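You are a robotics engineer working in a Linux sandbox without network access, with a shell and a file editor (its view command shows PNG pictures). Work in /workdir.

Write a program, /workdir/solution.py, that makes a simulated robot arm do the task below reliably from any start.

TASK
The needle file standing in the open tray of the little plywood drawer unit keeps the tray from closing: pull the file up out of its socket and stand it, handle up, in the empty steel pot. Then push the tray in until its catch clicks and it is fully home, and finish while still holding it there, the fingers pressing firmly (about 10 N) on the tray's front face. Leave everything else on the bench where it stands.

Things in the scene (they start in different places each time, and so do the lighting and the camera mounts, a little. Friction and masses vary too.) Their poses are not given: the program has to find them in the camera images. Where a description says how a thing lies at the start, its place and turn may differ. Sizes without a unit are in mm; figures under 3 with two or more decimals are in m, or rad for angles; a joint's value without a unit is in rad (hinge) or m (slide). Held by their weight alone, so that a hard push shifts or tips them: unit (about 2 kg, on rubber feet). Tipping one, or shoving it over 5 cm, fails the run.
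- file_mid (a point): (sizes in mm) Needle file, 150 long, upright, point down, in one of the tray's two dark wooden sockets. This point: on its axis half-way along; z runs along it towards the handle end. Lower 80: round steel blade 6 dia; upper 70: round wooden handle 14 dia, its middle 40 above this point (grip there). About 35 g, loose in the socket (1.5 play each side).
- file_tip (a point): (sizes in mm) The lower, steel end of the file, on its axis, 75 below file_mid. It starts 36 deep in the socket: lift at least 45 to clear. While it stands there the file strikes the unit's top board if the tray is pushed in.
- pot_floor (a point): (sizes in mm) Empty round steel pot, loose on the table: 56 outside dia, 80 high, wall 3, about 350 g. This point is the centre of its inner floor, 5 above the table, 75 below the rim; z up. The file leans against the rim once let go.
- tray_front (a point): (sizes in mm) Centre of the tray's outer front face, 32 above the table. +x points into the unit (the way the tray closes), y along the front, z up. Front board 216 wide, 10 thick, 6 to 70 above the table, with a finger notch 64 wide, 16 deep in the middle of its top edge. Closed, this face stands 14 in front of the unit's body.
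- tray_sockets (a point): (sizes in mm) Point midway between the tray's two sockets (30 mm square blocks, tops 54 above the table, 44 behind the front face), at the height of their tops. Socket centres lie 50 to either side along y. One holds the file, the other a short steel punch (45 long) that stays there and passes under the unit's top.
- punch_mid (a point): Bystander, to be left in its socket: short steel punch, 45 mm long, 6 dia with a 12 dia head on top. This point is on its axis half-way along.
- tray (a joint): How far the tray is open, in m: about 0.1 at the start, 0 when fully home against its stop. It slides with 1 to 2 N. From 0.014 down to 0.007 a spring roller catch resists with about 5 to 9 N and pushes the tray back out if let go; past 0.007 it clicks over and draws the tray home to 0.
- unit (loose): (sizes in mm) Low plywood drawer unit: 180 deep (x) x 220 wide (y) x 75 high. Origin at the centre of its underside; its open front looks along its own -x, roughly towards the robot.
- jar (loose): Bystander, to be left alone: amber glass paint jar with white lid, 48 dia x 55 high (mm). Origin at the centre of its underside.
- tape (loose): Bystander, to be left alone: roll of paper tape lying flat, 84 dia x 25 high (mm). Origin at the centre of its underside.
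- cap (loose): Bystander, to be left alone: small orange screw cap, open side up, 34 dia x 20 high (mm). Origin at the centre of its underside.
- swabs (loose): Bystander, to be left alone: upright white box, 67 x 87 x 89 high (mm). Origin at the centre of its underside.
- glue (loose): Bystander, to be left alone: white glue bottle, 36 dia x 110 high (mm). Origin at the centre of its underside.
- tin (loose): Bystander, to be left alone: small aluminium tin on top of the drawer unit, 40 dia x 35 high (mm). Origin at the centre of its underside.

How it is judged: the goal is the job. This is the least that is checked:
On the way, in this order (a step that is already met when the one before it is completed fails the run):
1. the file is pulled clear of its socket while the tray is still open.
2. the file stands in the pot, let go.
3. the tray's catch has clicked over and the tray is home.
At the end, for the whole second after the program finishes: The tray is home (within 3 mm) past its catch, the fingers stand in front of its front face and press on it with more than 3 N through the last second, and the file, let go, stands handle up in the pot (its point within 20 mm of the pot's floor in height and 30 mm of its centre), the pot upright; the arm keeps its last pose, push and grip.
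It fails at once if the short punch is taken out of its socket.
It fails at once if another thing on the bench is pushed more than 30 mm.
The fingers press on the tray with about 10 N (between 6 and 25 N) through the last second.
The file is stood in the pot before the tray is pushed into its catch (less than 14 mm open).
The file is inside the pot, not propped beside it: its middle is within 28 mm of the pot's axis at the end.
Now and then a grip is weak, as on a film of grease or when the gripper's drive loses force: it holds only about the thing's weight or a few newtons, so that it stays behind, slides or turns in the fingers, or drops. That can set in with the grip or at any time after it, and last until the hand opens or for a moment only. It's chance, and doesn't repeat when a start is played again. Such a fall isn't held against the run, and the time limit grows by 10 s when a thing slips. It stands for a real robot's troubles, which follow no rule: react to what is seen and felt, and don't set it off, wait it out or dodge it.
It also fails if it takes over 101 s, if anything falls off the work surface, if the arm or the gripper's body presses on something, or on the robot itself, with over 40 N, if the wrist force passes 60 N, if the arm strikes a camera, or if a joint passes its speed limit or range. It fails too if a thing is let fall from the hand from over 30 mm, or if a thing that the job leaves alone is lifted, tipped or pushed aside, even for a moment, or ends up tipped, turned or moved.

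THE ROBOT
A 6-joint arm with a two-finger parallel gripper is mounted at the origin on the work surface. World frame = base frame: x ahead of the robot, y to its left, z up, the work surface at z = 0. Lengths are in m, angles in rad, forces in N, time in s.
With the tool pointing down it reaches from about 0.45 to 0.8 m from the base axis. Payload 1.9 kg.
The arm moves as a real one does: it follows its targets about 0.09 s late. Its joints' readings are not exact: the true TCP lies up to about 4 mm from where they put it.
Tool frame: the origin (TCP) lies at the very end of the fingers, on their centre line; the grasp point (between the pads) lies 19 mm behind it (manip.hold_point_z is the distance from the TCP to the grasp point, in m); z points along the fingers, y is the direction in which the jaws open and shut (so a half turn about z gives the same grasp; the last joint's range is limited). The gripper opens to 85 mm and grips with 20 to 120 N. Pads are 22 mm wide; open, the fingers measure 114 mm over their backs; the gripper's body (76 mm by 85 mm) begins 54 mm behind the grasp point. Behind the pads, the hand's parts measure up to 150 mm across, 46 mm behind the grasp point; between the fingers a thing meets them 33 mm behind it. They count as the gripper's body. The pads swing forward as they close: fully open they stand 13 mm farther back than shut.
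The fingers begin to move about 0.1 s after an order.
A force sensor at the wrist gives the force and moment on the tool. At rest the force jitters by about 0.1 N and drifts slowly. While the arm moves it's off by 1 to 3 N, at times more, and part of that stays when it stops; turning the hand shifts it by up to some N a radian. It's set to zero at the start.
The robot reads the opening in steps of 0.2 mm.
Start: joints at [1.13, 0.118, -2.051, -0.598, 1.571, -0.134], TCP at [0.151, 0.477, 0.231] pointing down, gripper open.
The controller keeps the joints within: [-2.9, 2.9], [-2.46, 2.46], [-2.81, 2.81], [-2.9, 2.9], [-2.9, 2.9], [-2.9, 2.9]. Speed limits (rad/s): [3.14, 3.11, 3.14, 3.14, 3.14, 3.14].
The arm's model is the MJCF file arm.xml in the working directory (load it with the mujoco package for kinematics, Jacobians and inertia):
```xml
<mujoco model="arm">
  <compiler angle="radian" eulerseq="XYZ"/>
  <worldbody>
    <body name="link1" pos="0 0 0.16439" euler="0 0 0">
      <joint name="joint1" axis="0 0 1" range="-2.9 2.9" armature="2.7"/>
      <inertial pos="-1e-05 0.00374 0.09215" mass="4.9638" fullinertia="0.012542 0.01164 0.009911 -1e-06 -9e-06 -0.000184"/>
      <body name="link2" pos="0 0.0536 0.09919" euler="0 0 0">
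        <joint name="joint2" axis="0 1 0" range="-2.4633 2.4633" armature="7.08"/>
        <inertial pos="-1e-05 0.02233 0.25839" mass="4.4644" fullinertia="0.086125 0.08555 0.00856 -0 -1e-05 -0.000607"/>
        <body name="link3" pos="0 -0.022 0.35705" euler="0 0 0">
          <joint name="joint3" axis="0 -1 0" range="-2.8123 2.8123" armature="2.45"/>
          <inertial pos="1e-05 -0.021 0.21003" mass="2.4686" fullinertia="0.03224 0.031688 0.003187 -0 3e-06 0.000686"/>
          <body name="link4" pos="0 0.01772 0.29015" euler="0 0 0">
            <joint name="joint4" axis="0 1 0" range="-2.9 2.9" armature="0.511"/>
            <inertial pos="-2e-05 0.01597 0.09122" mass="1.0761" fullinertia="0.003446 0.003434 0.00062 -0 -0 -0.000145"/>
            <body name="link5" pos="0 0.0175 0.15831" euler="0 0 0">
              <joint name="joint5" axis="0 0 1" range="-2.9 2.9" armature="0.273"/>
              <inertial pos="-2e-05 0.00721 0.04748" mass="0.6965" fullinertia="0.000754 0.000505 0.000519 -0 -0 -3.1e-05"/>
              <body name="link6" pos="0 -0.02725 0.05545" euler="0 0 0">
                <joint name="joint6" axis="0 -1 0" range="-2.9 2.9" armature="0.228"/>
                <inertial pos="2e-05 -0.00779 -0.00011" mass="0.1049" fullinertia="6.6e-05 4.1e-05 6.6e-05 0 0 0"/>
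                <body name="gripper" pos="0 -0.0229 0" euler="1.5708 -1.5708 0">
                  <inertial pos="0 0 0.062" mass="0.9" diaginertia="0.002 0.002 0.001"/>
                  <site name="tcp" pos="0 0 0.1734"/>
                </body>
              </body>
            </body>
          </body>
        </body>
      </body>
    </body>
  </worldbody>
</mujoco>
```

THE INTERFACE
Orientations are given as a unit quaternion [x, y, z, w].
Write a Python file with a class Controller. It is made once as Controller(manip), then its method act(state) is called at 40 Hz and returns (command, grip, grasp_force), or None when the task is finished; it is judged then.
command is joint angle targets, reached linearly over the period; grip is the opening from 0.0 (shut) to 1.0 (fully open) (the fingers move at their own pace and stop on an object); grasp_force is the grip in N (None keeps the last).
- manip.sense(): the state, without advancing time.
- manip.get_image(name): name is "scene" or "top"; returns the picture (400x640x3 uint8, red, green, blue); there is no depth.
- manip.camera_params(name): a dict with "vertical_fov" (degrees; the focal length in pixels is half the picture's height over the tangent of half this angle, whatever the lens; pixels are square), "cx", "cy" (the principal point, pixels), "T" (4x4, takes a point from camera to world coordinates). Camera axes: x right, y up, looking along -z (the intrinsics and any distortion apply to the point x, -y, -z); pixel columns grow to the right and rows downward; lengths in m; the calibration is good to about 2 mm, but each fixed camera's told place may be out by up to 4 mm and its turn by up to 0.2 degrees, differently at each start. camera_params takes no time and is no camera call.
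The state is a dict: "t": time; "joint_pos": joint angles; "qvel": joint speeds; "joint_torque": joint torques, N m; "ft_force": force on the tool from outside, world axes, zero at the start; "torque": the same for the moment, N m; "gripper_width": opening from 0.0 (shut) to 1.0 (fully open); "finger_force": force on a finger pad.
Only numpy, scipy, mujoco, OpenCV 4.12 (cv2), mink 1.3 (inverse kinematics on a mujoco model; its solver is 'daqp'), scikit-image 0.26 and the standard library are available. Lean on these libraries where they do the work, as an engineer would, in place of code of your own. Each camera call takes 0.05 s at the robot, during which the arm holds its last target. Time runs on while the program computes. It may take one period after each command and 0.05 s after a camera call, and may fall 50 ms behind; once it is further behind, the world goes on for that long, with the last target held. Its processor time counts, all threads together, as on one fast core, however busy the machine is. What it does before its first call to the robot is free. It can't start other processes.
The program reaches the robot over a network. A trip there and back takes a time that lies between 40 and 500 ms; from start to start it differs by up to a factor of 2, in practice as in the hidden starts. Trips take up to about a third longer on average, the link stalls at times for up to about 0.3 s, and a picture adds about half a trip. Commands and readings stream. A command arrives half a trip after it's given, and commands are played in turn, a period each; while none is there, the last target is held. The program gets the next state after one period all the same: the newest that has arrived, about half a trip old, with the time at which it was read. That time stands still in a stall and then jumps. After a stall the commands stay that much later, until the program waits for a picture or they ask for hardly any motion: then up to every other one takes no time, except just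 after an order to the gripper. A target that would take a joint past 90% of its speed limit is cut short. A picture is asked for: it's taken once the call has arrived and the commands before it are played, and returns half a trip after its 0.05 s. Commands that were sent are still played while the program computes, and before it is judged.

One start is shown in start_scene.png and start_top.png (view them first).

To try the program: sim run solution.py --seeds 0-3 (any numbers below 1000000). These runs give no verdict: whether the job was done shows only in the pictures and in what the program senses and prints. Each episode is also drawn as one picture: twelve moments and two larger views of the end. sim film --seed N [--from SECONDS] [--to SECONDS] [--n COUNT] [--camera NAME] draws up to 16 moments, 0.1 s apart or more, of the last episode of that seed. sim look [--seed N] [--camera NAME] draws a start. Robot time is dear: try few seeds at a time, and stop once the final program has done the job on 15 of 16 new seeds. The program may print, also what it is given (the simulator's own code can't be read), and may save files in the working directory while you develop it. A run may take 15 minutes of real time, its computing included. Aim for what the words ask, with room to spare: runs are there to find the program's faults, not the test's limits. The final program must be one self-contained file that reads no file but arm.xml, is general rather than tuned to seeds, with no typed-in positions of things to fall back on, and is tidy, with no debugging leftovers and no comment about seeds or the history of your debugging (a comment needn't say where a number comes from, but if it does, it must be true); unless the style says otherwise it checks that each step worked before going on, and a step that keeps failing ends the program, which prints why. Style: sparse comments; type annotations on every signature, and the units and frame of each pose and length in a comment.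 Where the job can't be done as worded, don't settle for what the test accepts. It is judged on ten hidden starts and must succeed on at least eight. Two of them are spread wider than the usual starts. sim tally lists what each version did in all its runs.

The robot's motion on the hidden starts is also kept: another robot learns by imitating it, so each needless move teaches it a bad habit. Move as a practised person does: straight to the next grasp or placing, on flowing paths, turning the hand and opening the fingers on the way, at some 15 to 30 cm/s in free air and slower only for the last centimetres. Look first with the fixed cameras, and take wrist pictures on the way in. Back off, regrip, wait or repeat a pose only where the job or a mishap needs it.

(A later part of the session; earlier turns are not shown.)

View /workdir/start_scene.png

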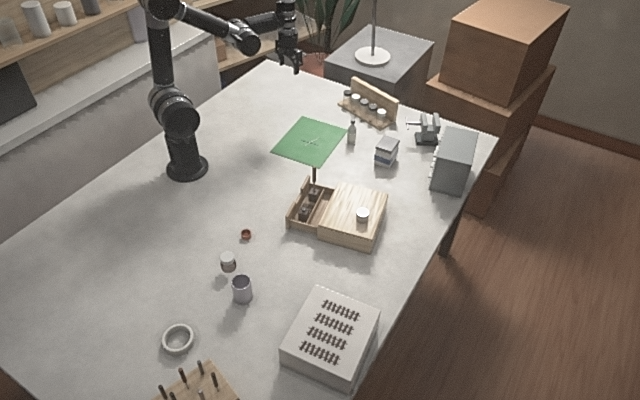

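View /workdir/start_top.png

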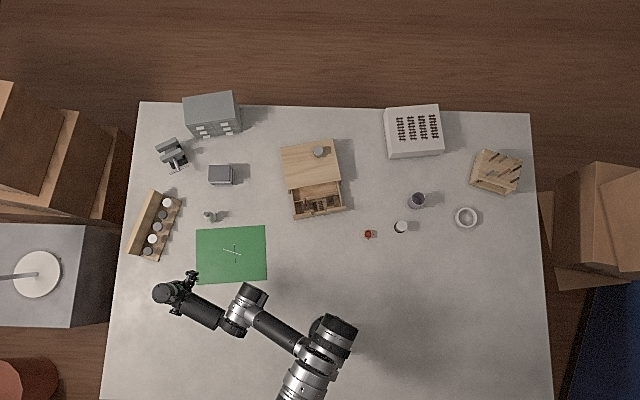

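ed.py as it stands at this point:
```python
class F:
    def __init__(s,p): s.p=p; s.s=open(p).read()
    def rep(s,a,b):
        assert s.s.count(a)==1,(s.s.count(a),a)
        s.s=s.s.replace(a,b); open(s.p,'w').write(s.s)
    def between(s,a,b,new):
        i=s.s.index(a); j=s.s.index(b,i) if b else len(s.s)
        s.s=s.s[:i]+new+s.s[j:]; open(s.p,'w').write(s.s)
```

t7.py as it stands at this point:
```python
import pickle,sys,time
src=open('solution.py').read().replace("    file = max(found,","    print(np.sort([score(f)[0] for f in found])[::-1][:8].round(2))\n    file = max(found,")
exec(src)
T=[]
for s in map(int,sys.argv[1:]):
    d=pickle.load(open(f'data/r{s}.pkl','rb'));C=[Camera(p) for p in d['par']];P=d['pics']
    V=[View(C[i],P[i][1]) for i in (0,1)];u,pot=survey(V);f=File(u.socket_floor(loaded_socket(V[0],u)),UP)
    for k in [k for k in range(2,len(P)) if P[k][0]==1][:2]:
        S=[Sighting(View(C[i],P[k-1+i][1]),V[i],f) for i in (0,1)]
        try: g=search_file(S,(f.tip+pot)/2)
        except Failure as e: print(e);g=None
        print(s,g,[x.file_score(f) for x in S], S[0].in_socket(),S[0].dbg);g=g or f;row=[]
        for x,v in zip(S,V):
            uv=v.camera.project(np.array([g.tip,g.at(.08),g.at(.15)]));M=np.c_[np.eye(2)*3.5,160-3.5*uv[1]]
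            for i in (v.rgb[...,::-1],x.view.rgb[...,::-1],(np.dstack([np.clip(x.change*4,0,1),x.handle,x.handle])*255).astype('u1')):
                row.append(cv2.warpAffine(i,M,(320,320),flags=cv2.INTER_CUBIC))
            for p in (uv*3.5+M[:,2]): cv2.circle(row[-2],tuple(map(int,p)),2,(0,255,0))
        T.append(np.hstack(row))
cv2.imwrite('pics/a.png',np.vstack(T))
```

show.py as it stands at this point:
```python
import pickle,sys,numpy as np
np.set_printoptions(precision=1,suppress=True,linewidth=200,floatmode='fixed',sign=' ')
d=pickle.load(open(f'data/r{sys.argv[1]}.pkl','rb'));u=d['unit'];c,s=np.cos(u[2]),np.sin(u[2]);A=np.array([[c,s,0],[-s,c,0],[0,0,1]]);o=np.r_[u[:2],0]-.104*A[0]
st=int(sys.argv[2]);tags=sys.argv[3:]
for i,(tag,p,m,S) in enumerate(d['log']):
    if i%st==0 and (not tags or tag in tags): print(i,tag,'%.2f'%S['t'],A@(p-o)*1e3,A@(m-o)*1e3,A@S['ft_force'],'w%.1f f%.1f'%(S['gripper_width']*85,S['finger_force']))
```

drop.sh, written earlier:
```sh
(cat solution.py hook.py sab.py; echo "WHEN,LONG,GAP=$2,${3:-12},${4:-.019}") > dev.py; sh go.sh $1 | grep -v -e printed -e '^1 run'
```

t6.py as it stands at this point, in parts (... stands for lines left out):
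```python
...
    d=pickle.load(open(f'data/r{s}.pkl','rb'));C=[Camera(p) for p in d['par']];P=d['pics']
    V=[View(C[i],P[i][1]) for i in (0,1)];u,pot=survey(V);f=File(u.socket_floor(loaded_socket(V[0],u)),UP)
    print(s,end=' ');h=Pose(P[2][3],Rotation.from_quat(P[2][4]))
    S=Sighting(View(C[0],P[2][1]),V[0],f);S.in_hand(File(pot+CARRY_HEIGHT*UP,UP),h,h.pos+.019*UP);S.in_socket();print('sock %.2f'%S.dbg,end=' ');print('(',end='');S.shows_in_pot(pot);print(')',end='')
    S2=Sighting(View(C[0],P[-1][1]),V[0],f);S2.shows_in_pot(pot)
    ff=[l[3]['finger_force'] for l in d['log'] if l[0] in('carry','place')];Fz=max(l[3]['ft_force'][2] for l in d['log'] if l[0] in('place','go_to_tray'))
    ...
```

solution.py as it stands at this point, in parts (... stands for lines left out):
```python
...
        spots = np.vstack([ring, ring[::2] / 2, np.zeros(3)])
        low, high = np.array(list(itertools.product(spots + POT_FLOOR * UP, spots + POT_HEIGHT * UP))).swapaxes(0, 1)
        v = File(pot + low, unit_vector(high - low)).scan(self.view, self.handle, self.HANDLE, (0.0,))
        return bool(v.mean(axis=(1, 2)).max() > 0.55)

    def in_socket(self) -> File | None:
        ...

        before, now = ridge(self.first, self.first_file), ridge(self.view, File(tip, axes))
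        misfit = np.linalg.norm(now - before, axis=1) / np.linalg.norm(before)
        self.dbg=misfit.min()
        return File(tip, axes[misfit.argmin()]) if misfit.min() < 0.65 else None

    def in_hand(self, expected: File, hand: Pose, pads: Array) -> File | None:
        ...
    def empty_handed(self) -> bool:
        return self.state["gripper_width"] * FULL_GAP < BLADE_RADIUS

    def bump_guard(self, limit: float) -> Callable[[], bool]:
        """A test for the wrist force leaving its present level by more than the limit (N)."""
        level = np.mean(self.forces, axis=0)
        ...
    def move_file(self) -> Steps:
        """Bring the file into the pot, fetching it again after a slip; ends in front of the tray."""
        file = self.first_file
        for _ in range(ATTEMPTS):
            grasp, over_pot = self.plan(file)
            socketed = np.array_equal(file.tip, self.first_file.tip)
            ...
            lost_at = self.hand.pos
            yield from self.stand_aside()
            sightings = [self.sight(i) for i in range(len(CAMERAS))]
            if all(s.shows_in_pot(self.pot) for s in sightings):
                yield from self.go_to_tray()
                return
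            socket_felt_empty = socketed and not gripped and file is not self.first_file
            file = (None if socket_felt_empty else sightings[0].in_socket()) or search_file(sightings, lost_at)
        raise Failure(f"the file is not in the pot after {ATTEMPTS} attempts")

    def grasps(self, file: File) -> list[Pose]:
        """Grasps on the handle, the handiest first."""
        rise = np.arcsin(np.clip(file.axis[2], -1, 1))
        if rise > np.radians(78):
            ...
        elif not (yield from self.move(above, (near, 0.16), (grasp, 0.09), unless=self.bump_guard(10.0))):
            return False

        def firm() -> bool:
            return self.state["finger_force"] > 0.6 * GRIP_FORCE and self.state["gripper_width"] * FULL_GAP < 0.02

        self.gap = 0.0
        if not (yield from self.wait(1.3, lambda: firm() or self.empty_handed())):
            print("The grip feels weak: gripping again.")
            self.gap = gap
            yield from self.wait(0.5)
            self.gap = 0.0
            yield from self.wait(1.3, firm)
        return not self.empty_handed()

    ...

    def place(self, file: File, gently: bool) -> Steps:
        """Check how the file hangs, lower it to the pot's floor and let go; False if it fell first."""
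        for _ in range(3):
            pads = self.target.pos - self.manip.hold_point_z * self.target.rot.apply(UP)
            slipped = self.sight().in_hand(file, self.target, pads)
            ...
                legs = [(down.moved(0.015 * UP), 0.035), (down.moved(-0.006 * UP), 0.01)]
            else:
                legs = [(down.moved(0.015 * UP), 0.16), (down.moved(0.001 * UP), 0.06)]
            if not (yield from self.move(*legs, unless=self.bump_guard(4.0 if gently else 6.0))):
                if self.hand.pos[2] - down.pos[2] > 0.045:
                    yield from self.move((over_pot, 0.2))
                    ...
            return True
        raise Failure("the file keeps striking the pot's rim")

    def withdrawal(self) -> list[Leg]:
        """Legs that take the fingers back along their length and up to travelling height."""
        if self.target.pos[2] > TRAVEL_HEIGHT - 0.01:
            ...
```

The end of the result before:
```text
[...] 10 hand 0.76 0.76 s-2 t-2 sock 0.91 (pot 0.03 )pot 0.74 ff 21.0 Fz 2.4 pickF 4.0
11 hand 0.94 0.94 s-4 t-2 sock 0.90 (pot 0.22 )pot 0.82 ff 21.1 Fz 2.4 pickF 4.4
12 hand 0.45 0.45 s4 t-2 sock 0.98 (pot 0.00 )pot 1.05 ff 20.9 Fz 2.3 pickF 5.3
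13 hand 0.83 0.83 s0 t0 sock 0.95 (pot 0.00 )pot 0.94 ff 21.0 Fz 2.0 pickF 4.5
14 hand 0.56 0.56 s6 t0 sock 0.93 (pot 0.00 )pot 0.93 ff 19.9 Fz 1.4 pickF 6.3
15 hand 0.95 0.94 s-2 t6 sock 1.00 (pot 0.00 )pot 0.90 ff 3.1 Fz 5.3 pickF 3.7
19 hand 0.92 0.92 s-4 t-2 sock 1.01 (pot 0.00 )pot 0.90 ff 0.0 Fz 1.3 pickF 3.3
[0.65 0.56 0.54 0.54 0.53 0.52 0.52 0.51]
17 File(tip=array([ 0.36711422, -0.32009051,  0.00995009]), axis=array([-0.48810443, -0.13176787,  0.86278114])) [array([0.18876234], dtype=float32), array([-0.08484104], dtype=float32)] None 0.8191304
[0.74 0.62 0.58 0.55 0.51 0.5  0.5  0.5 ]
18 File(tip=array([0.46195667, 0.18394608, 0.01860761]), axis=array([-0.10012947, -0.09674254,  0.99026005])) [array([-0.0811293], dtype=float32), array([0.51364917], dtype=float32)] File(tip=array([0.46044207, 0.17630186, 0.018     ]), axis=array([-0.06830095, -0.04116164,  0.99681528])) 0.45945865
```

```bash
cd /workdir; python - <<'E'
from ed import F
f=F('solution.py')
f.rep("        self.dbg=misfit.min()\n","")
f.rep("misfit.min() < 0.65","misfit.min() < 0.58")
f.rep(".max() > 0.55)",".max() > 0.45)")
f.between("            if all(s.shows_in_pot","        raise Failure(f\"the file is not",'''            socket_felt_empty = socketed and not gripped and file is not self.first_file
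            file = (None if socket_felt_empty else sightings[0].in_socket()) or search_file(sightings, lost_at)
            if file.axis[2] > 0.75 and np.linalg.norm(file.at(BLADE_LENGTH) - self.pot - POT_HEIGHT * UP) < POT_RADIUS:
                yield from self.go_to_tray()
                return
''')
f.between("            if not (yield from self.move(*legs, unless=self.bump_guard(4.0 if","    def withdrawal",'''            bumped = self.bump_guard(4.0 if gently else 6.0)
            was_firm = self.firm()
            if not (yield from self.move(*legs, unless=lambda: bumped() or self.empty_handed()
                                         or (was_firm and not self.firm()))):
                if self.hand.pos[2] - down.pos[2] > 0.045:
                    if bumped():
                        yield from self.move((self.target.raised_to(self.hand.pos[2] + 0.02), 0.2))
                    file, gently = carried(file, over_pot, self.target), True
                    continue
                if bumped():
                    yield from self.move((self.target.raised_to(self.hand.pos[2]), 0.2))
                else:
                    yield from self.move((down, 0.06))
            self.gap = RELEASE_GAP
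            yield from self.wait(0.2)
            return True
        raise Failure("the file cannot be lowered into the pot")

''')
f.between("\n        def firm()","        self.gap = 0.0","")
f.rep("lambda: firm() or","lambda: self.firm() or");f.rep("wait(1.3, firm)","wait(1.3, self.firm)")
f.rep("    def bump_guard",'''    def firm(self) -> bool:
        on_handle = BLADE_RADIUS < self.state["gripper_width"] * FULL_GAP < 3 * HANDLE_RADIUS
        return on_handle and self.state["finger_force"] > 0.5 * GRIP_FORCE

    def bump_guard''')
f.rep("for _ in range(3):","for _ in range(ATTEMPTS):")
f=F('t6.py');f.rep("print('sock %.2f'%S.dbg,end=' ');","")
f=F('t7.py');f.rep(",S[0].dbg","")
E
sh drop.sh 16 85; sh drop.sh 18 30; sh drop.sh 20 58; sh drop.sh 23 42; sh drop.sh 21 60 5 .0155
```

```text
seed 16: ran (35.21 s, 2.04 s of it while the program computed)
  peaks (forces smoothed over 0.04 s; joint_speed as a share of its limit): {'wrist_N': 37.72, 'joint_speed': 0.41}
    sabotage at 6.6333 [ 0.491 -0.253  0.238]
    The file slipped out of the fingers.
    t 10.7 file [ 0.484 -0.286  0.003] [-0.07 -1.    0.04]
    Stopped: the hand met something on its way to the tray.
    hold [ 0.  -0.1  0.4] [0.  0.9 1.3] depth -129.6
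seed 16 drawn, picture: /workdir/pics/film_45_16.png
seed 18: ran (35.45 s, 2.06 s of it while the program computed)
  peaks (forces smoothed over 0.04 s; joint_speed as a share of its limit): {'wrist_N': 26.54, 'joint_speed': 0.32}
    sabotage at 5.2417 [0.46  0.176 0.204]
    The file slipped out of the fingers.
    t 8.2 file [0.476 0.18  0.023] [-0.12 -0.06  0.99]
    The fingers missed the file.
    t 15.0 file [0.46  0.176 0.018] [0. 0. 1.]
    Done: the file is in the pot and the tray is held home with 9.0 N.
    hold [9.5 9.1 9.3] [9.5 9.3 9.5] depth 2.4
seed 18 drawn, picture: /workdir/pics/film_46_18.png
seed 20: ran (34.8 s, 1.9 s of it while the program computed)
  peaks (forces smoothed over 0.04 s; joint_speed as a share of its limit): {'wrist_N': 18.37, 'joint_speed': 0.76}
    sabotage at 6.5083 [ 0.45  -0.215  0.238]
    t 9.7 file [ 0.392 -0.258  0.029] [ 0.3  -0.48  0.82]
    Done: the file is in the pot and the tray is held home with 8.9 N.
    hold [9.7 9.3 8.6] [9.7 9.5 8.9] depth 2.8
seed 20 drawn, picture: /workdir/pics/film_47_20.png
seed 23: ran (39.08 s, 1.82 s of it while the program computed)
  peaks (forces smoothed over 0.04 s; joint_speed as a share of its limit): {'wrist_N': 12.88, 'joint_speed': 0.6}
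    sabotage at 5.6 [0.528 0.038 0.238]
    The file slipped out of the fingers.
    t 8.6 file [0.529 0.003 0.003] [-0.12 -0.99  0.03]
    Done: the file is in the pot and the tray is held home with 8.8 N.
    hold [ 9.4 10.1  7.5] [ 9.4 10.3  7.8] depth 3.8
seed 23 drawn, picture: /workdir/pics/film_48_23.png
seed 21: ran (50.96 s, 1.86 s of it while the program computed)
  peaks (forces smoothed over 0.04 s; joint_speed as a share of its limit): {'wrist_N': 15.1, 'joint_speed': 0.45}
    sabotage at 6.2417 [ 0.439 -0.079  0.238]
    The file slipped out of the fingers.
    t 9.3 file [ 0.377 -0.336  0.007] [0.24 0.97 0.  ]
    Done: the file is in the pot and the tray is held home with 8.9 N.
    hold [ 9.   8.6 10.3] [ 9.   8.8 10.6] depth 3.1
seed 21 drawn, picture: /workdir/pics/film_49_21.png
```

View /workdir/pics/film_45_16.png

```bash
cd /workdir; python t7.py 18 20 23 21; cat > ph.py <<'E'
import pickle,sys,itertools,numpy as np
for s in sys.argv[1:]:
    d=pickle.load(open(f'data/r{s}.pkl','rb'));o=[]
    for k,g in itertools.groupby(d['log'],lambda l:l[0]):
        g=list(g);o.append('%s@%.1f F%.0f'%(k,g[0][3]['t'],max(np.linalg.norm(l[3]['ft_force']) for l in g)))
    print(s,' | '.join(o))
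E
python ph.py 16 18 20 23 21; python show.py 16 6 place go_to_tray | tail -28; sim tally | tail -6
```

View /workdir/pics/a.png

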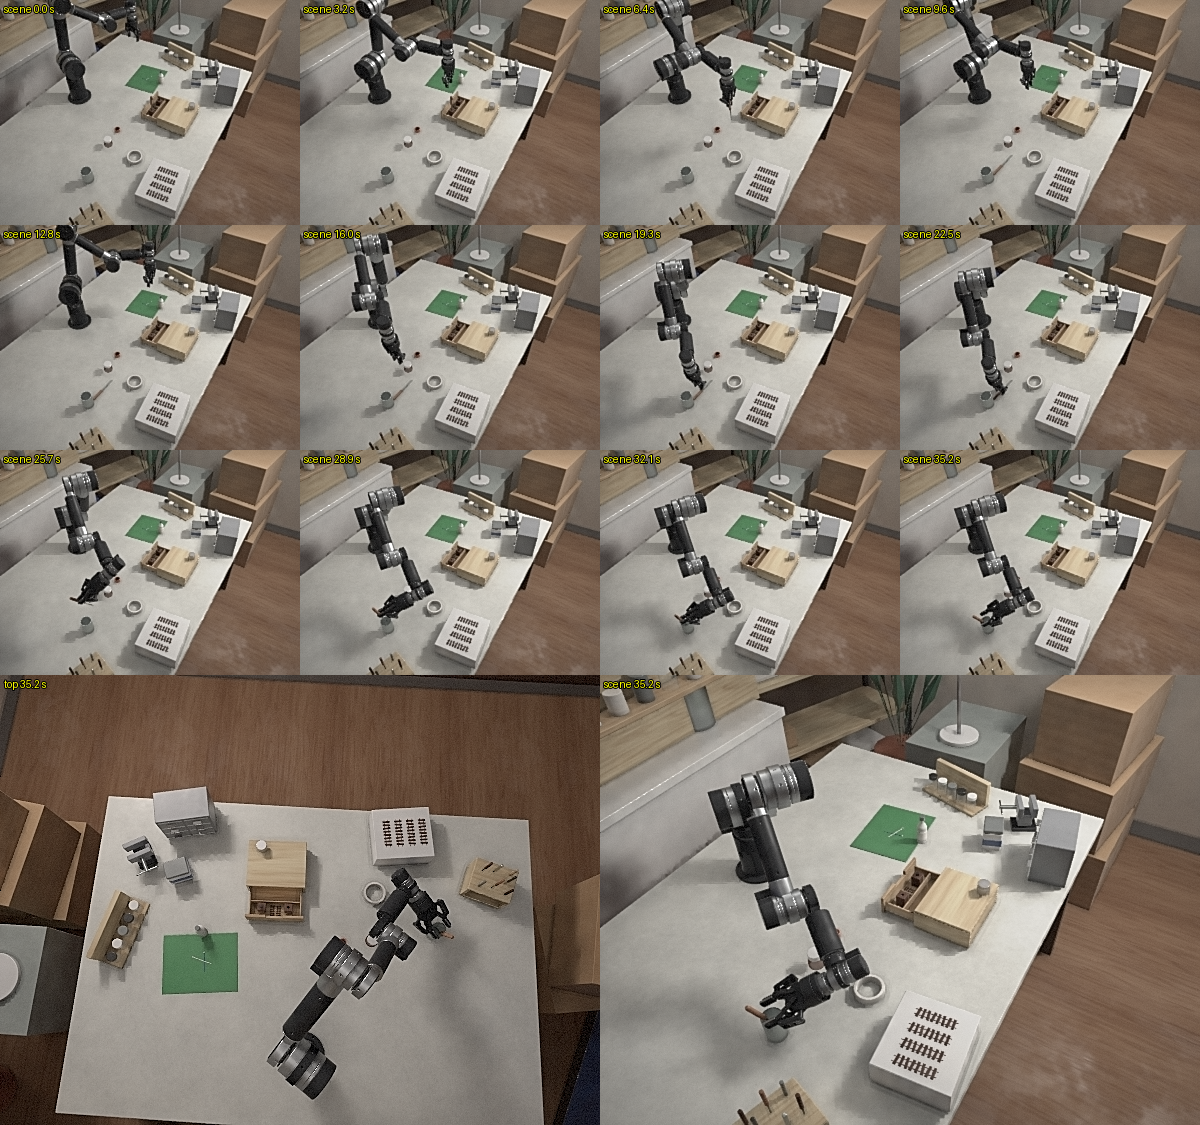

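```text
[0.72 0.63 0.57 0.57 0.57 0.56 0.55 0.55]
18 File(tip=array([0.47580598, 0.17968841, 0.02337552]), axis=array([-0.12357305, -0.05886909,  0.99058777])) [array([0.66570616], dtype=float32), array([0.37053838], dtype=float32)] None
[0.83 0.79 0.54 0.54 0.53 0.52 0.51 0.51]
18 File(tip=array([0.4740098 , 0.18038718, 0.02602842]), axis=array([-0.12420375, -0.07267972,  0.98959137])) [array([0.62531435], dtype=float32), array([0.54001105], dtype=float32)] File(tip=array([0.46044207, 0.17630186, 0.018     ]), axis=array([0., 0., 1.]))
[0.68 0.64 0.63 0.6  0.57 0.57 0.57 0.55]
20 File(tip=array([ 0.39227176, -0.25758691,  0.0294601 ]), axis=array([ 0.30108416, -0.47887801,  0.82463579])) [array([0.39038944], dtype=float32), array([0.45749432], dtype=float32)] None
[1.   1.   0.61 0.57 0.57 0.57 0.57 0.55]
23 File(tip=array([0.52866503, 0.00279177, 0.00298689]), axis=array([-0.12117806, -0.99226057,  0.02710798])) [array([0.1617679], dtype=float32), array([0.4075842], dtype=float32)] None
[0.81 0.63 0.61 0.61 0.59 0.58 0.57 0.57]
21 File(tip=array([ 0.37690101, -0.33583301,  0.00698839]), axis=array([2.36033548e-01, 9.71744603e-01, 7.68571138e-04])) [array([0.392165], dtype=float32), array([0.11400849], dtype=float32)] None
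16 pick@0.0 F3 | carry@4.5 F4 | stand_aside@7.3 F3 | pick@10.7 F38 | carry@23.1 F16 | place@26.0 F14 | go_to_tray@32.2 F11 | end@32.4 F1
18 pick@0.0 F3 | carry@4.5 F5 | stand_aside@6.1 F3 | pick@8.2 F27 | stand_aside@13.3 F16 | pick@15.0 F2 | carry@18.4 F6 | place@21.8 F3 | go_to_tray@23.8 F3 | close_tray@27.9 F13 | end@32.5 F14
20 pick@0.0 F4 | carry@5.0 F5 | place@7.0 F2 | stand_aside@7.4 F2 | pick@9.7 F3 | carry@17.6 F9 | place@19.2 F19 | go_to_tray@24.4 F3 | close_tray@27.1 F15 | end@31.9 F13
23 pick@0.0 F2 | carry@4.5 F4 | stand_aside@6.3 F4 | pick@8.6 F10 | carry@19.3 F10 | place@22.3 F13 | go_to_tray@28.4 F2 | close_tray@31.6 F16 | end@36.2 F13
21 pick@0.0 F2 | carry@4.8 F5 | stand_aside@6.9 F3 | pick@9.3 F2 | carry@20.6 F2 | place@23.8 F1 | go_to_tray@30.3 F3 | close_tray@33.5 F16 | end@48.0 F14
984 place 28.19 [-141.5 -612.5  162.2] [-141.5 -612.5  172.6] [-0.5 -0.0  0.2] w12.8 f19.5
990 place 28.32 [-141.5 -612.5  157.0] [-141.5 -612.5  167.9] [-0.1  0.5  0.8] w12.8 f19.5
996 place 28.48 [-141.5 -612.5  151.7] [-141.5 -612.5  162.4] [-1.0  0.1  0.7] w12.8 f19.5
1002 place 28.63 [-141.5 -612.5  146.5] [-141.5 -612.5  157.2] [-0.7  0.1  0.3] w12.8 f19.5
1008 place 28.78 [-141.5 -612.5  141.2] [-141.5 -612.5  151.9] [ 0.0 -0.1  0.6] w12.8 f19.5
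1014 place 28.93 [-141.5 -612.5  136.0] [-141.5 -612.5  146.7] [-0.0 -0.1  0.3] w12.8 f19.5
1020 place 29.09 [-141.5 -612.5  130.7] [-141.5 -612.5  141.1] [-0.9  0.1  0.5] w12.8 f19.5
1026 place 29.24 [-141.5 -612.5  125.5] [-141.5 -612.5  135.9] [-0.2  0.3  0.5] w12.8 f19.5
1032 place 29.39 [-141.5 -612.5  120.2] [-141.5 -612.5  130.6] [-1.2 -0.3  0.4] w12.8 f19.5
1038 place 29.53 [-141.5 -612.5  115.0] [-141.5 -612.5  125.7] [-0.5 -0.3 -0.0] w12.8 f19.5
1044 place 29.69 [-141.5 -612.5  110.4] [-141.5 -612.5  120.1] [-0.4 -0.2  0.5] w12.8 f19.5
1050 place 29.82 [-141.5 -612.5  107.6] [-141.5 -612.5  115.5] [-1.0  0.3  0.5] w12.8 f19.5
1056 place 29.99 [-141.5 -612.5  105.9] [-141.6 -612.5  110.2] [-0.0  0.1  0.3] w12.8 f19.5
1062 place 30.14 [-141.5 -612.5  104.4] [-141.6 -612.5  107.4] [-0.8 -0.3  0.3] w12.8 f19.5
1068 place 30.28 [-141.5 -612.5  102.9] [-141.5 -612.6  106.1] [-0.6 -0.6  0.1] w12.8 f19.5
1074 place 30.43 [-141.5 -612.5  101.4] [-141.5 -612.6  104.8] [-0.8  0.0  0.5] w12.8 f19.5
1080 place 30.58 [-141.5 -612.5   99.9] [-141.5 -612.6  103.1] [-0.5 -0.5  0.6] w12.8 f19.5
1086 place 30.73 [-141.5 -612.5   98.4] [-141.5 -612.6  101.6] [-0.3 -0.1  0.4] w12.8 f19.5
1092 place 30.88 [-141.5 -612.5   96.9] [-141.5 -612.6  100.1] [-0.4 -0.5  0.7] w12.8 f19.5
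1098 place 31.03 [-141.5 -612.5   95.4] [-141.5 -612.5   98.5] [ 0.1 -0.1  0.6] w12.8 f19.5
1104 place 31.18 [-141.5 -612.5   93.9] [-141.5 -612.5   97.0] [-0.6  0.0  0.6] w12.8 f19.5
1110 place 31.33 [-141.5 -612.5   92.4] [-141.6 -612.5   95.5] [-0.7 -0.1  0.4] w12.8 f19.5
1116 place 31.49 [-141.5 -612.5   90.9] [-141.5 -612.5   94.1] [-0.9 -0.5  4.1] w12.8 f19.6
1122 place 31.63 [-141.5 -612.5   91.4] [-141.3 -612.7   93.4] [-1.9 -1.3  9.8] w12.8 f19.6
1128 place 31.78 [-141.5 -612.5   93.0] [-141.1 -613.1   93.0] [-2.8 -1.6 13.3] w12.8 f19.7
1134 place 31.93 [-141.5 -612.5   94.0] [-141.1 -613.1   92.9] [-2.7 -1.5 13.7] w12.8 f19.7
1140 place 32.09 [-141.5 -612.5   94.0] [-141.1 -613.1   92.9] [-2.8 -1.4 13.5] w12.8 f19.7
1146 go_to_tray 32.23 [-141.5 -612.5   94.0] [-141.1 -613.1   93.1] [-2.2 -1.1 10.8] w12.8 f19.7
version 11, dev.py: 1 runs, on seeds 16; peak wrist force 38 N, highest fall 85 mm, largest shift of a thing to be left alone 0 mm
version 12, dev.py: 1 runs, on seeds 18; peak wrist force 26 N, highest fall 53 mm, largest shift of a thing to be left alone 0 mm
version 13, dev.py: 1 runs, on seeds 20; peak wrist force 18 N, highest fall 46 mm, largest shift of a thing to be left alone 1 mm
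version 14, dev.py: 1 runs, on seeds 23; peak wrist force 13 N, highest fall 84 mm, largest shift of a thing to be left alone 0 mm
version 15, dev.py: 1 runs, on seeds 21; peak wrist force 15 N, highest fall 91 mm, largest shift of a thing to be left alone 0 mm
The program as it stands hasn't run.
```

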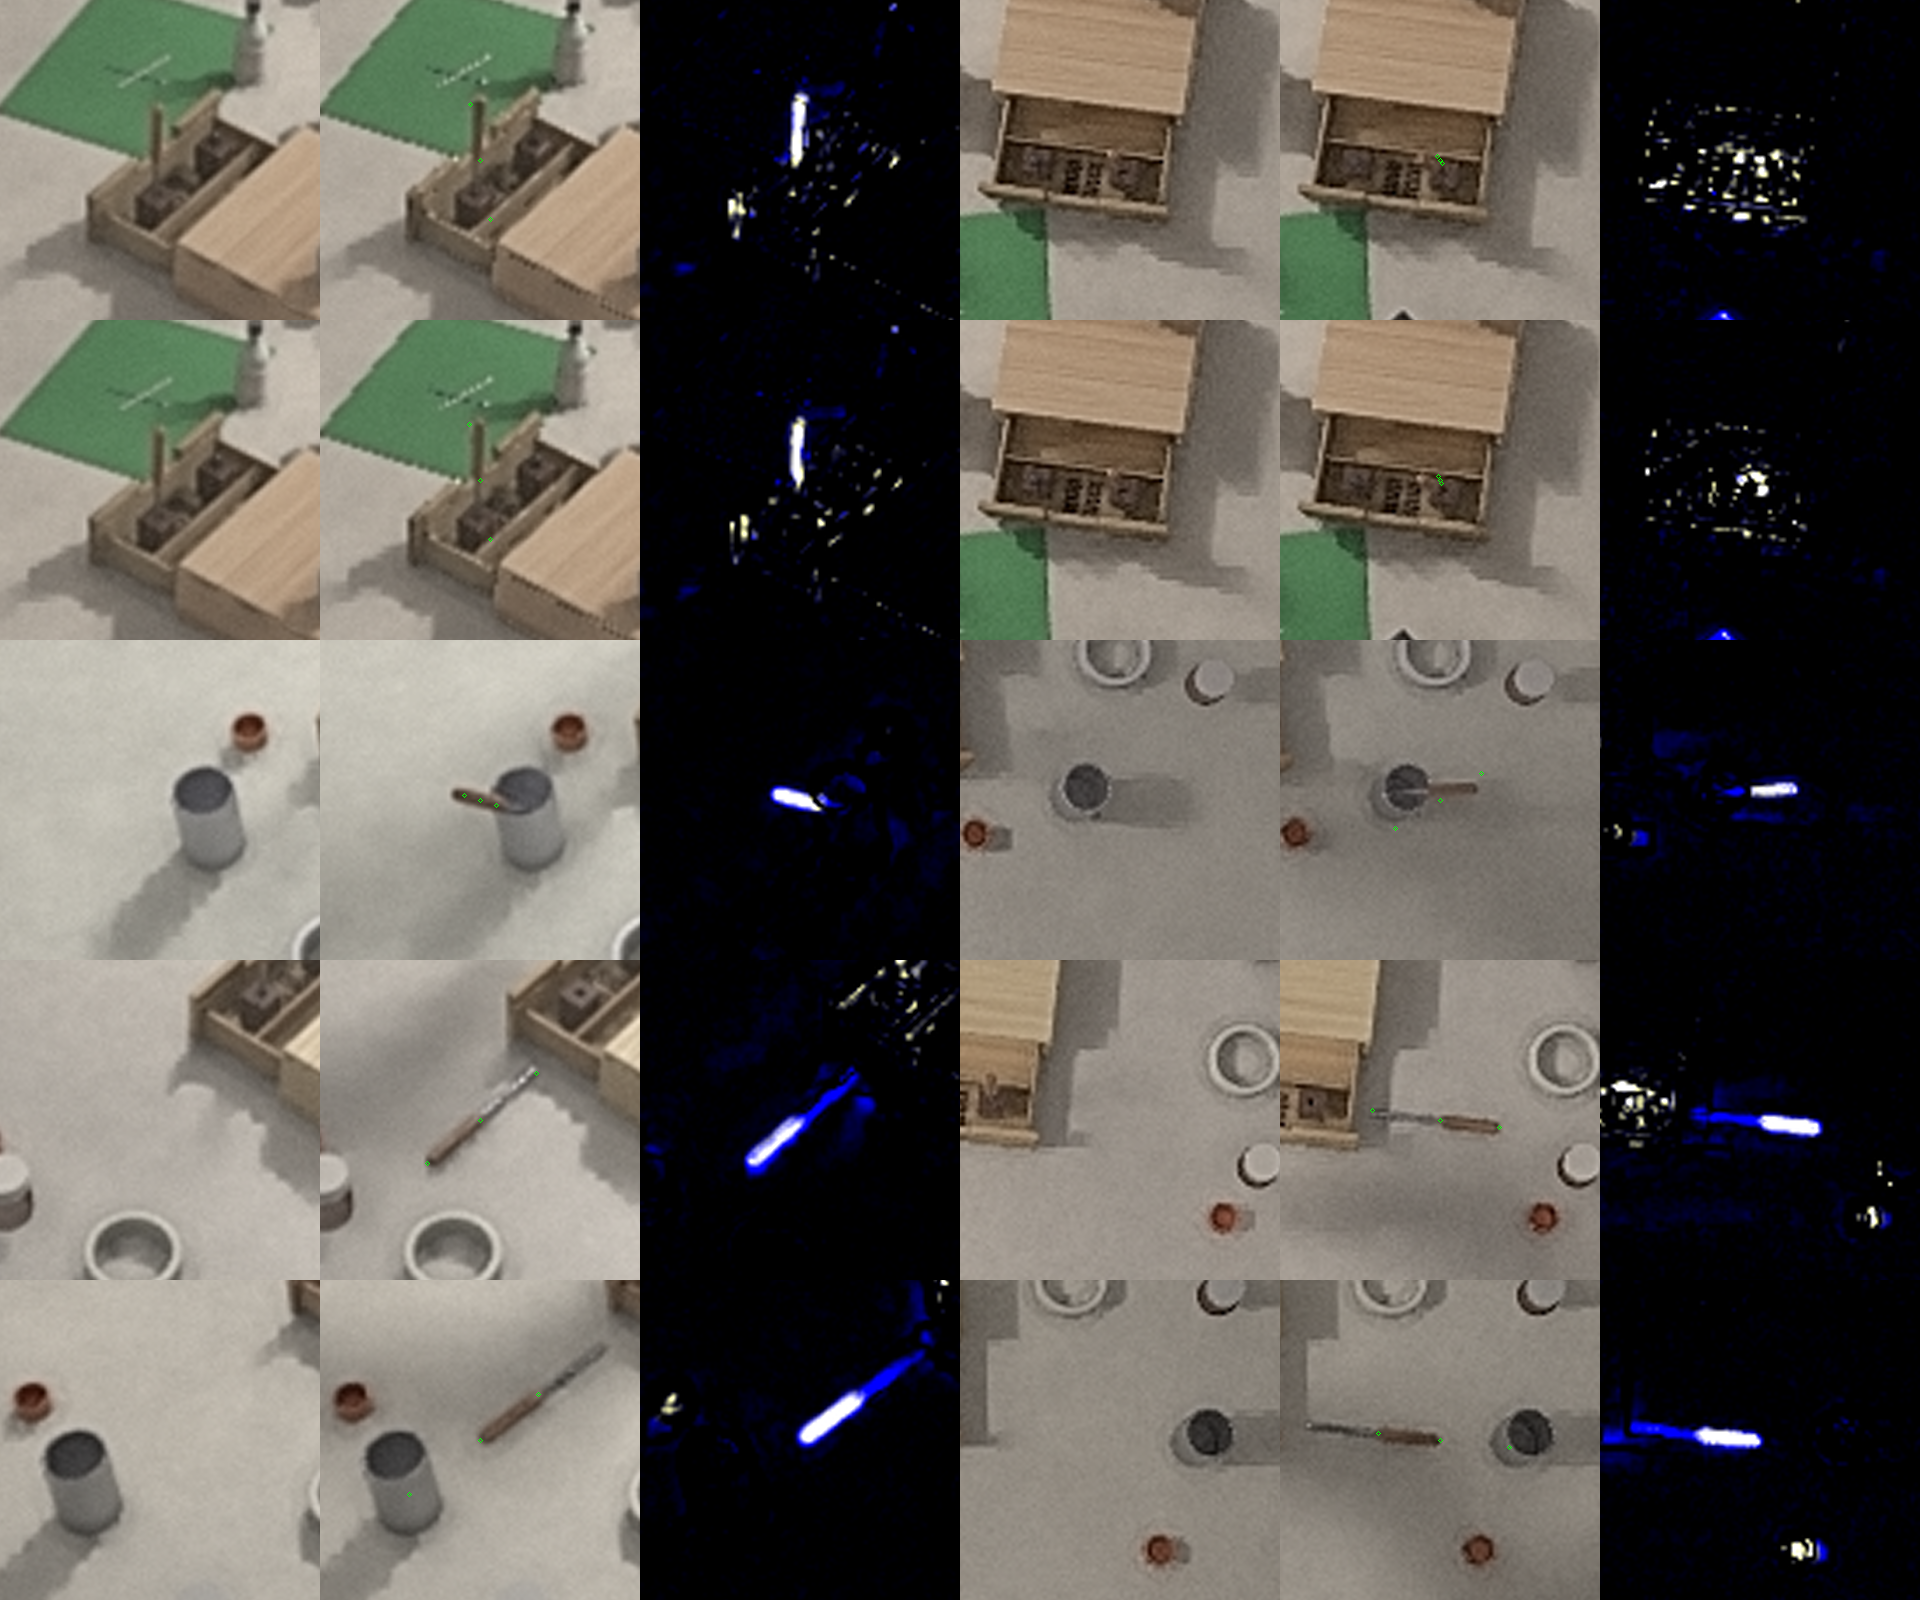

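View /workdir/pics/film_49_21.png

```bash
cd /workdir; python show.py 21 14 close_tray | tail -36; python show.py 16 5 pick | tail -22;python show.py 18 5 pick | sed -n '58,75p'; for s in 16 18 20 21 23 17; do cp data/r$s.pkl data/r10$s.pkl; done
```

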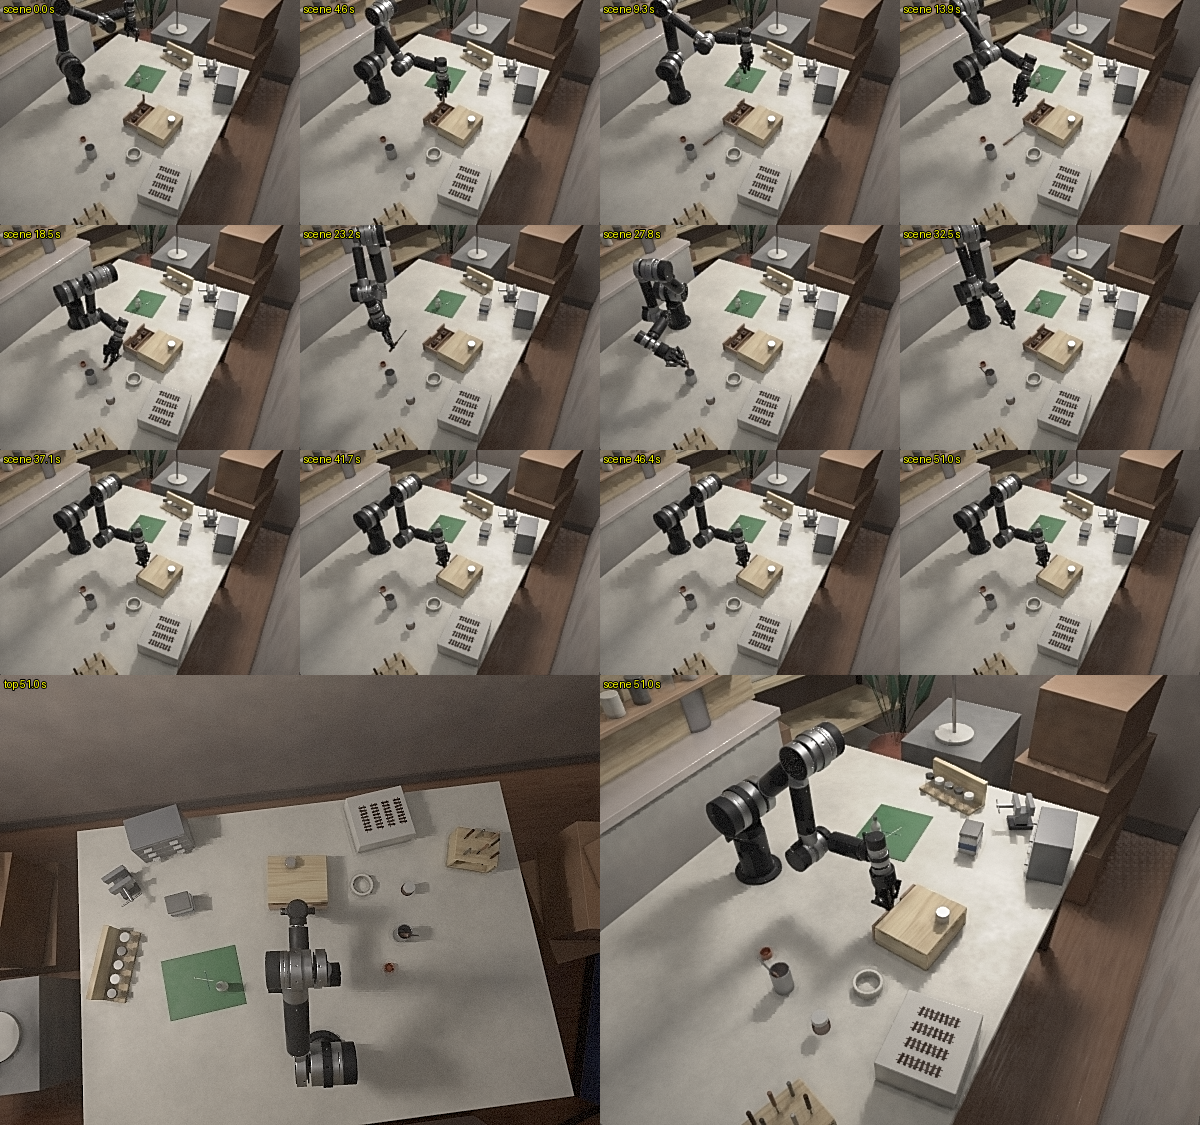

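```text
1232 close_tray 35.59 [-22.2   0.0  29.9] [-38.8   1.6  32.7] [-0.6  1.5  1.9] w-0.0 f0.7
1246 close_tray 35.94 [-14.7   0.0  26.8] [-24.7   0.3  30.6] [-1.2 -0.0  1.5] w-0.0 f0.7
1260 close_tray 36.29 [-9.9  0.0 23.4] [-15.5   0.1  27.8] [-4.0 -0.4  5.2] w0.0 f2.1
1274 close_tray 36.64 [-8.7  0.0 22.6] [-10.5  -0.2  24.8] [-0.4  0.2  0.8] w0.0 f0.1
1288 close_tray 36.98 [-8.3  0.0 22.3] [-8.7 -0.2 22.8] [ 0.5 -0.2  0.4] w0.0 f0.0
1302 close_tray 37.34 [-7.9  0.0 22.1] [-8.3 -0.2 22.4] [ 0.3 -0.3  0.2] w0.0 f0.0
1316 close_tray 37.67 [-7.6  0.0 21.9] [-8.1 -0.2 22.2] [-3.5 -0.4  3.9] w-0.0 f1.9
1330 close_tray 38.04 [-7.6  0.0 21.8] [-7.9 -0.2 22.1] [-9.0 -0.7  9.4] w-0.0 f4.6
1344 close_tray 38.38 [-7.6  0.0 21.8] [-7.9 -0.2 22.0] [-10.5  -0.8  10.7] w-0.0 f5.4
1358 close_tray 38.74 [-7.7  0.0 21.9] [-7.9 -0.2 22.0] [-10.5  -0.8  10.7] w-0.0 f5.4
1372 close_tray 39.08 [-7.7  0.0 21.9] [-7.9 -0.2 22.0] [-10.6  -0.8  10.8] w-0.0 f5.4
1386 close_tray 39.44 [-7.8  0.0 21.9] [-7.9 -0.2 22.0] [-10.5  -0.8  10.8] w-0.0 f5.4
1400 close_tray 39.78 [-7.8  0.0 22.0] [-7.9 -0.2 22.0] [-10.5  -0.8  10.8] w-0.0 f5.4
1414 close_tray 40.14 [-7.9  0.0 22.0] [-7.9 -0.2 22.0] [-10.6  -0.8  10.8] w-0.0 f5.4
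1428 close_tray 40.49 [-8.0  0.0 22.1] [-7.9 -0.2 22.0] [-10.5  -0.7  10.8] w-0.0 f5.4
1442 close_tray 40.84 [-8.0  0.0 22.1] [-7.9 -0.2 22.0] [-10.6  -0.9  10.8] w-0.0 f5.4
1456 close_tray 41.17 [-8.1  0.0 22.2] [-7.9 -0.2 22.0] [-10.5  -0.8  10.8] w-0.0 f5.4
1470 close_tray 41.54 [-8.1  0.0 22.2] [-7.9 -0.2 22.0] [-10.5  -0.8  10.8] w-0.0 f5.4
1484 close_tray 41.89 [-8.2  0.0 22.2] [-7.9 -0.2 22.0] [-10.5  -0.9  10.8] w-0.0 f5.4
1498 close_tray 42.24 [-8.2  0.0 22.3] [-7.9 -0.2 22.0] [-10.5  -0.8  10.8] w-0.0 f5.4
1512 close_tray 42.58 [-8.3  0.0 22.3] [-7.9 -0.2 22.0] [-10.7  -0.7  11.0] w-0.0 f5.4
1526 close_tray 42.94 [-8.4  0.0 22.4] [-7.9 -0.2 22.0] [-10.6  -0.9  10.8] w-0.0 f5.4
1540 close_tray 43.27 [-8.4  0.0 22.4] [-7.9 -0.2 22.0] [-10.5  -0.8  10.8] w-0.0 f5.4
1554 close_tray 43.64 [-8.5  0.0 22.4] [-7.9 -0.2 22.0] [-10.7  -0.8  10.8] w-0.0 f5.4
1568 close_tray 43.98 [-8.5  0.0 22.5] [-7.9 -0.2 22.0] [-10.6  -0.9  10.7] w-0.0 f5.4
1582 close_tray 44.34 [-8.6  0.0 22.5] [-7.9 -0.2 22.0] [-10.6  -0.9  10.7] w-0.0 f5.4
1596 close_tray 44.69 [-8.7  0.0 22.6] [-7.9 -0.2 22.0] [-10.6  -0.8  10.8] w-0.0 f5.4
1610 close_tray 45.04 [-8.7 -0.0 22.6] [-7.9 -0.2 22.0] [-10.5  -0.9  10.9] w-0.0 f5.4
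1624 close_tray 45.39 [-8.8 -0.0 22.6] [-7.9 -0.2 22.0] [-10.6  -0.9  10.7] w-0.0 f5.4
1638 close_tray 45.74 [-8.8 -0.0 22.7] [-7.9 -0.2 22.0] [-10.5  -0.9  10.7] w-0.0 f5.4
1652 close_tray 46.09 [-8.9 -0.0 22.7] [-7.9 -0.2 22.0] [-10.6  -0.9  10.7] w-0.0 f5.4
1666 close_tray 46.44 [-8.9 -0.0 22.8] [-7.9 -0.2 22.0] [-10.6  -0.9  10.8] w-0.0 f5.4
1680 close_tray 46.79 [-9.0 -0.0 22.8] [-7.9 -0.2 22.0] [-10.6  -0.8  10.8] w-0.0 f5.4
1694 close_tray 47.12 [-9.1 -0.0 22.9] [-7.9 -0.2 22.0] [-10.6  -1.0  10.8] w-0.0 f5.4
1708 close_tray 47.49 [-9.1 -0.0 22.9] [-7.9 -0.2 22.0] [-10.6  -0.9  10.7] w-0.0 f5.4
1722 close_tray 47.84 [-9.2 -0.0 22.9] [-7.9 -0.2 22.0] [-8.7 -0.7 10.4] w-0.0 f4.5
685 pick 20.38 [-113.8 -509.6   19.1] [-113.9 -509.6   24.9] [ 0.0 -0.4  0.2] w32.0 f0.0
690 pick 20.50 [-113.8 -509.6   17.5] [-113.9 -509.6   22.1] [ 0.6 -0.1  0.2] w32.0 f0.0
695 pick 20.62 [-113.8 -509.6   16.0] [-114.0 -509.5   19.8] [-0.0 -0.2 -0.0] w32.0 f0.0
700 pick 20.74 [-113.8 -509.6   14.5] [-114.0 -509.4   18.1] [-0.1  0.0  0.2] w32.0 f0.0
705 pick 20.88 [-113.8 -509.6   13.0] [-114.1 -509.4   16.5] [ 0.0 -0.5  0.1] w32.0 f0.0
710 pick 21.00 [-113.8 -509.6   11.5] [-114.1 -509.3   14.9] [-0.0 -0.5  0.1] w32.0 f0.0
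715 pick 21.12 [-113.8 -509.6   10.0] [-114.2 -509.3   13.3] [-0.2  0.2 -0.0] w32.0 f0.0
720 pick 21.26 [-113.8 -509.6    8.5] [-114.3 -509.2   11.6] [-0.1 -0.2  0.4] w32.0 f0.0
725 pick 21.38 [-113.8 -509.6    7.0] [-114.4 -509.1   10.1] [-0.4 -0.6  0.1] w32.0 f0.0
730 pick 21.50 [-113.8 -509.6    5.5] [-114.5 -509.0    8.5] [-0.3 -0.4 -0.2] w32.0 f0.0
735 pick 21.62 [-113.8 -509.6    4.0] [-114.5 -509.0    7.1] [-0.1  0.2 -0.0] w32.0 f0.0
740 pick 21.76 [-113.8 -509.6    2.5] [-114.1 -509.4    5.8] [ 0.1 -0.0  0.0] w32.0 f0.0
745 pick 21.87 [-113.8 -509.6    1.1] [-114.0 -509.5    4.6] [-0.5  0.5  0.2] w32.0 f0.0
750 pick 22.00 [-113.8 -509.6    0.2] [-113.9 -509.6    3.1] [-0.7 -0.0  0.2] w32.0 f0.0
755 pick 22.12 [-113.8 -509.6   -0.0] [-113.9 -509.6    1.8] [-2.6  1.8  6.1] w32.0 f2.9
760 pick 22.25 [-113.8 -509.6    0.2] [-113.7 -509.8    1.5] [-14.6  13.9  22.7] w32.0 f11.2
765 pick 22.38 [-113.8 -509.6    1.3] [-113.6 -509.9    1.5] [-18.5  17.9  27.4] w32.0 f13.7
770 pick 22.50 [-113.8 -509.6    2.4] [-113.6 -509.8    1.4] [-18.7  18.1  27.3] w32.0 f13.7
775 pick 22.62 [-113.8 -509.6    2.7] [-113.6 -509.8    1.4] [-18.6  18.0  27.4] w32.0 f13.7
780 pick 22.75 [-113.8 -509.6    2.7] [-113.6 -509.8    1.4] [-18.5  17.9  27.0] w32.0 f13.5
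785 pick 22.88 [-113.8 -509.6    2.7] [-113.6 -509.9    1.5] [-16.5  16.0  20.1] w32.0 f10.2
790 pick 23.00 [-113.8 -509.6    2.7] [-113.1 -510.2    2.0] [-2.9  1.9 17.2] w26.2 f8.6
495 pick 16.97 [-59.4 -46.0 203.9] [-117.6   21.8  213.7] [-0.5  1.2 -0.0] w42.1 f0.0
500 pick 17.09 [-56.1 -49.9 186.8] [-96.3  -5.4 213.7] [ 1.1 -0.3 -0.2] w42.1 f0.0
505 pick 17.21 [-56.0 -50.0 167.1] [-76.8 -28.1 212.7] [ 0.5 -0.6  0.2] w42.1 f0.0
510 pick 17.34 [-56.0 -50.0 149.5] [-60.3 -44.1 206.2] [ 1.6 -1.1  0.3] w42.1 f0.0
515 pick 17.47 [-56.0 -50.0 136.3] [-55.3 -48.6 190.5] [ 0.7 -0.6 -0.4] w42.1 f0.0
520 pick 17.59 [-56.0 -50.0 128.8] [-55.8 -49.0 169.9] [-0.3  1.6  0.1] w42.1 f0.0
525 pick 17.71 [-56.0 -50.0 126.5] [-56.1 -49.1 152.6] [ 0.3  0.1 -0.3] w42.1 f0.0
530 pick 17.82 [-56.0 -50.0 126.3] [-56.2 -49.1 139.0] [ 0.2  0.6 -0.6] w42.1 f0.0
535 pick 17.97 [-56.0 -50.0 126.3] [-56.2 -49.1 129.5] [ 0.8  0.3 -0.3] w42.1 f0.0
540 pick 18.09 [-56.0 -50.0 126.3] [-56.2 -49.1 126.8] [ 0.5 -0.1  0.1] w42.1 f0.0
545 pick 18.20 [-56.0 -50.0 126.3] [-55.9 -49.3 126.9] [ 0.5 -0.1  0.2] w41.5 f0.0
550 pick 18.34 [-56.0 -50.0 126.3] [-55.8 -49.7 126.9] [ 0.6 -0.2 -0.1] w21.4 f0.0
```

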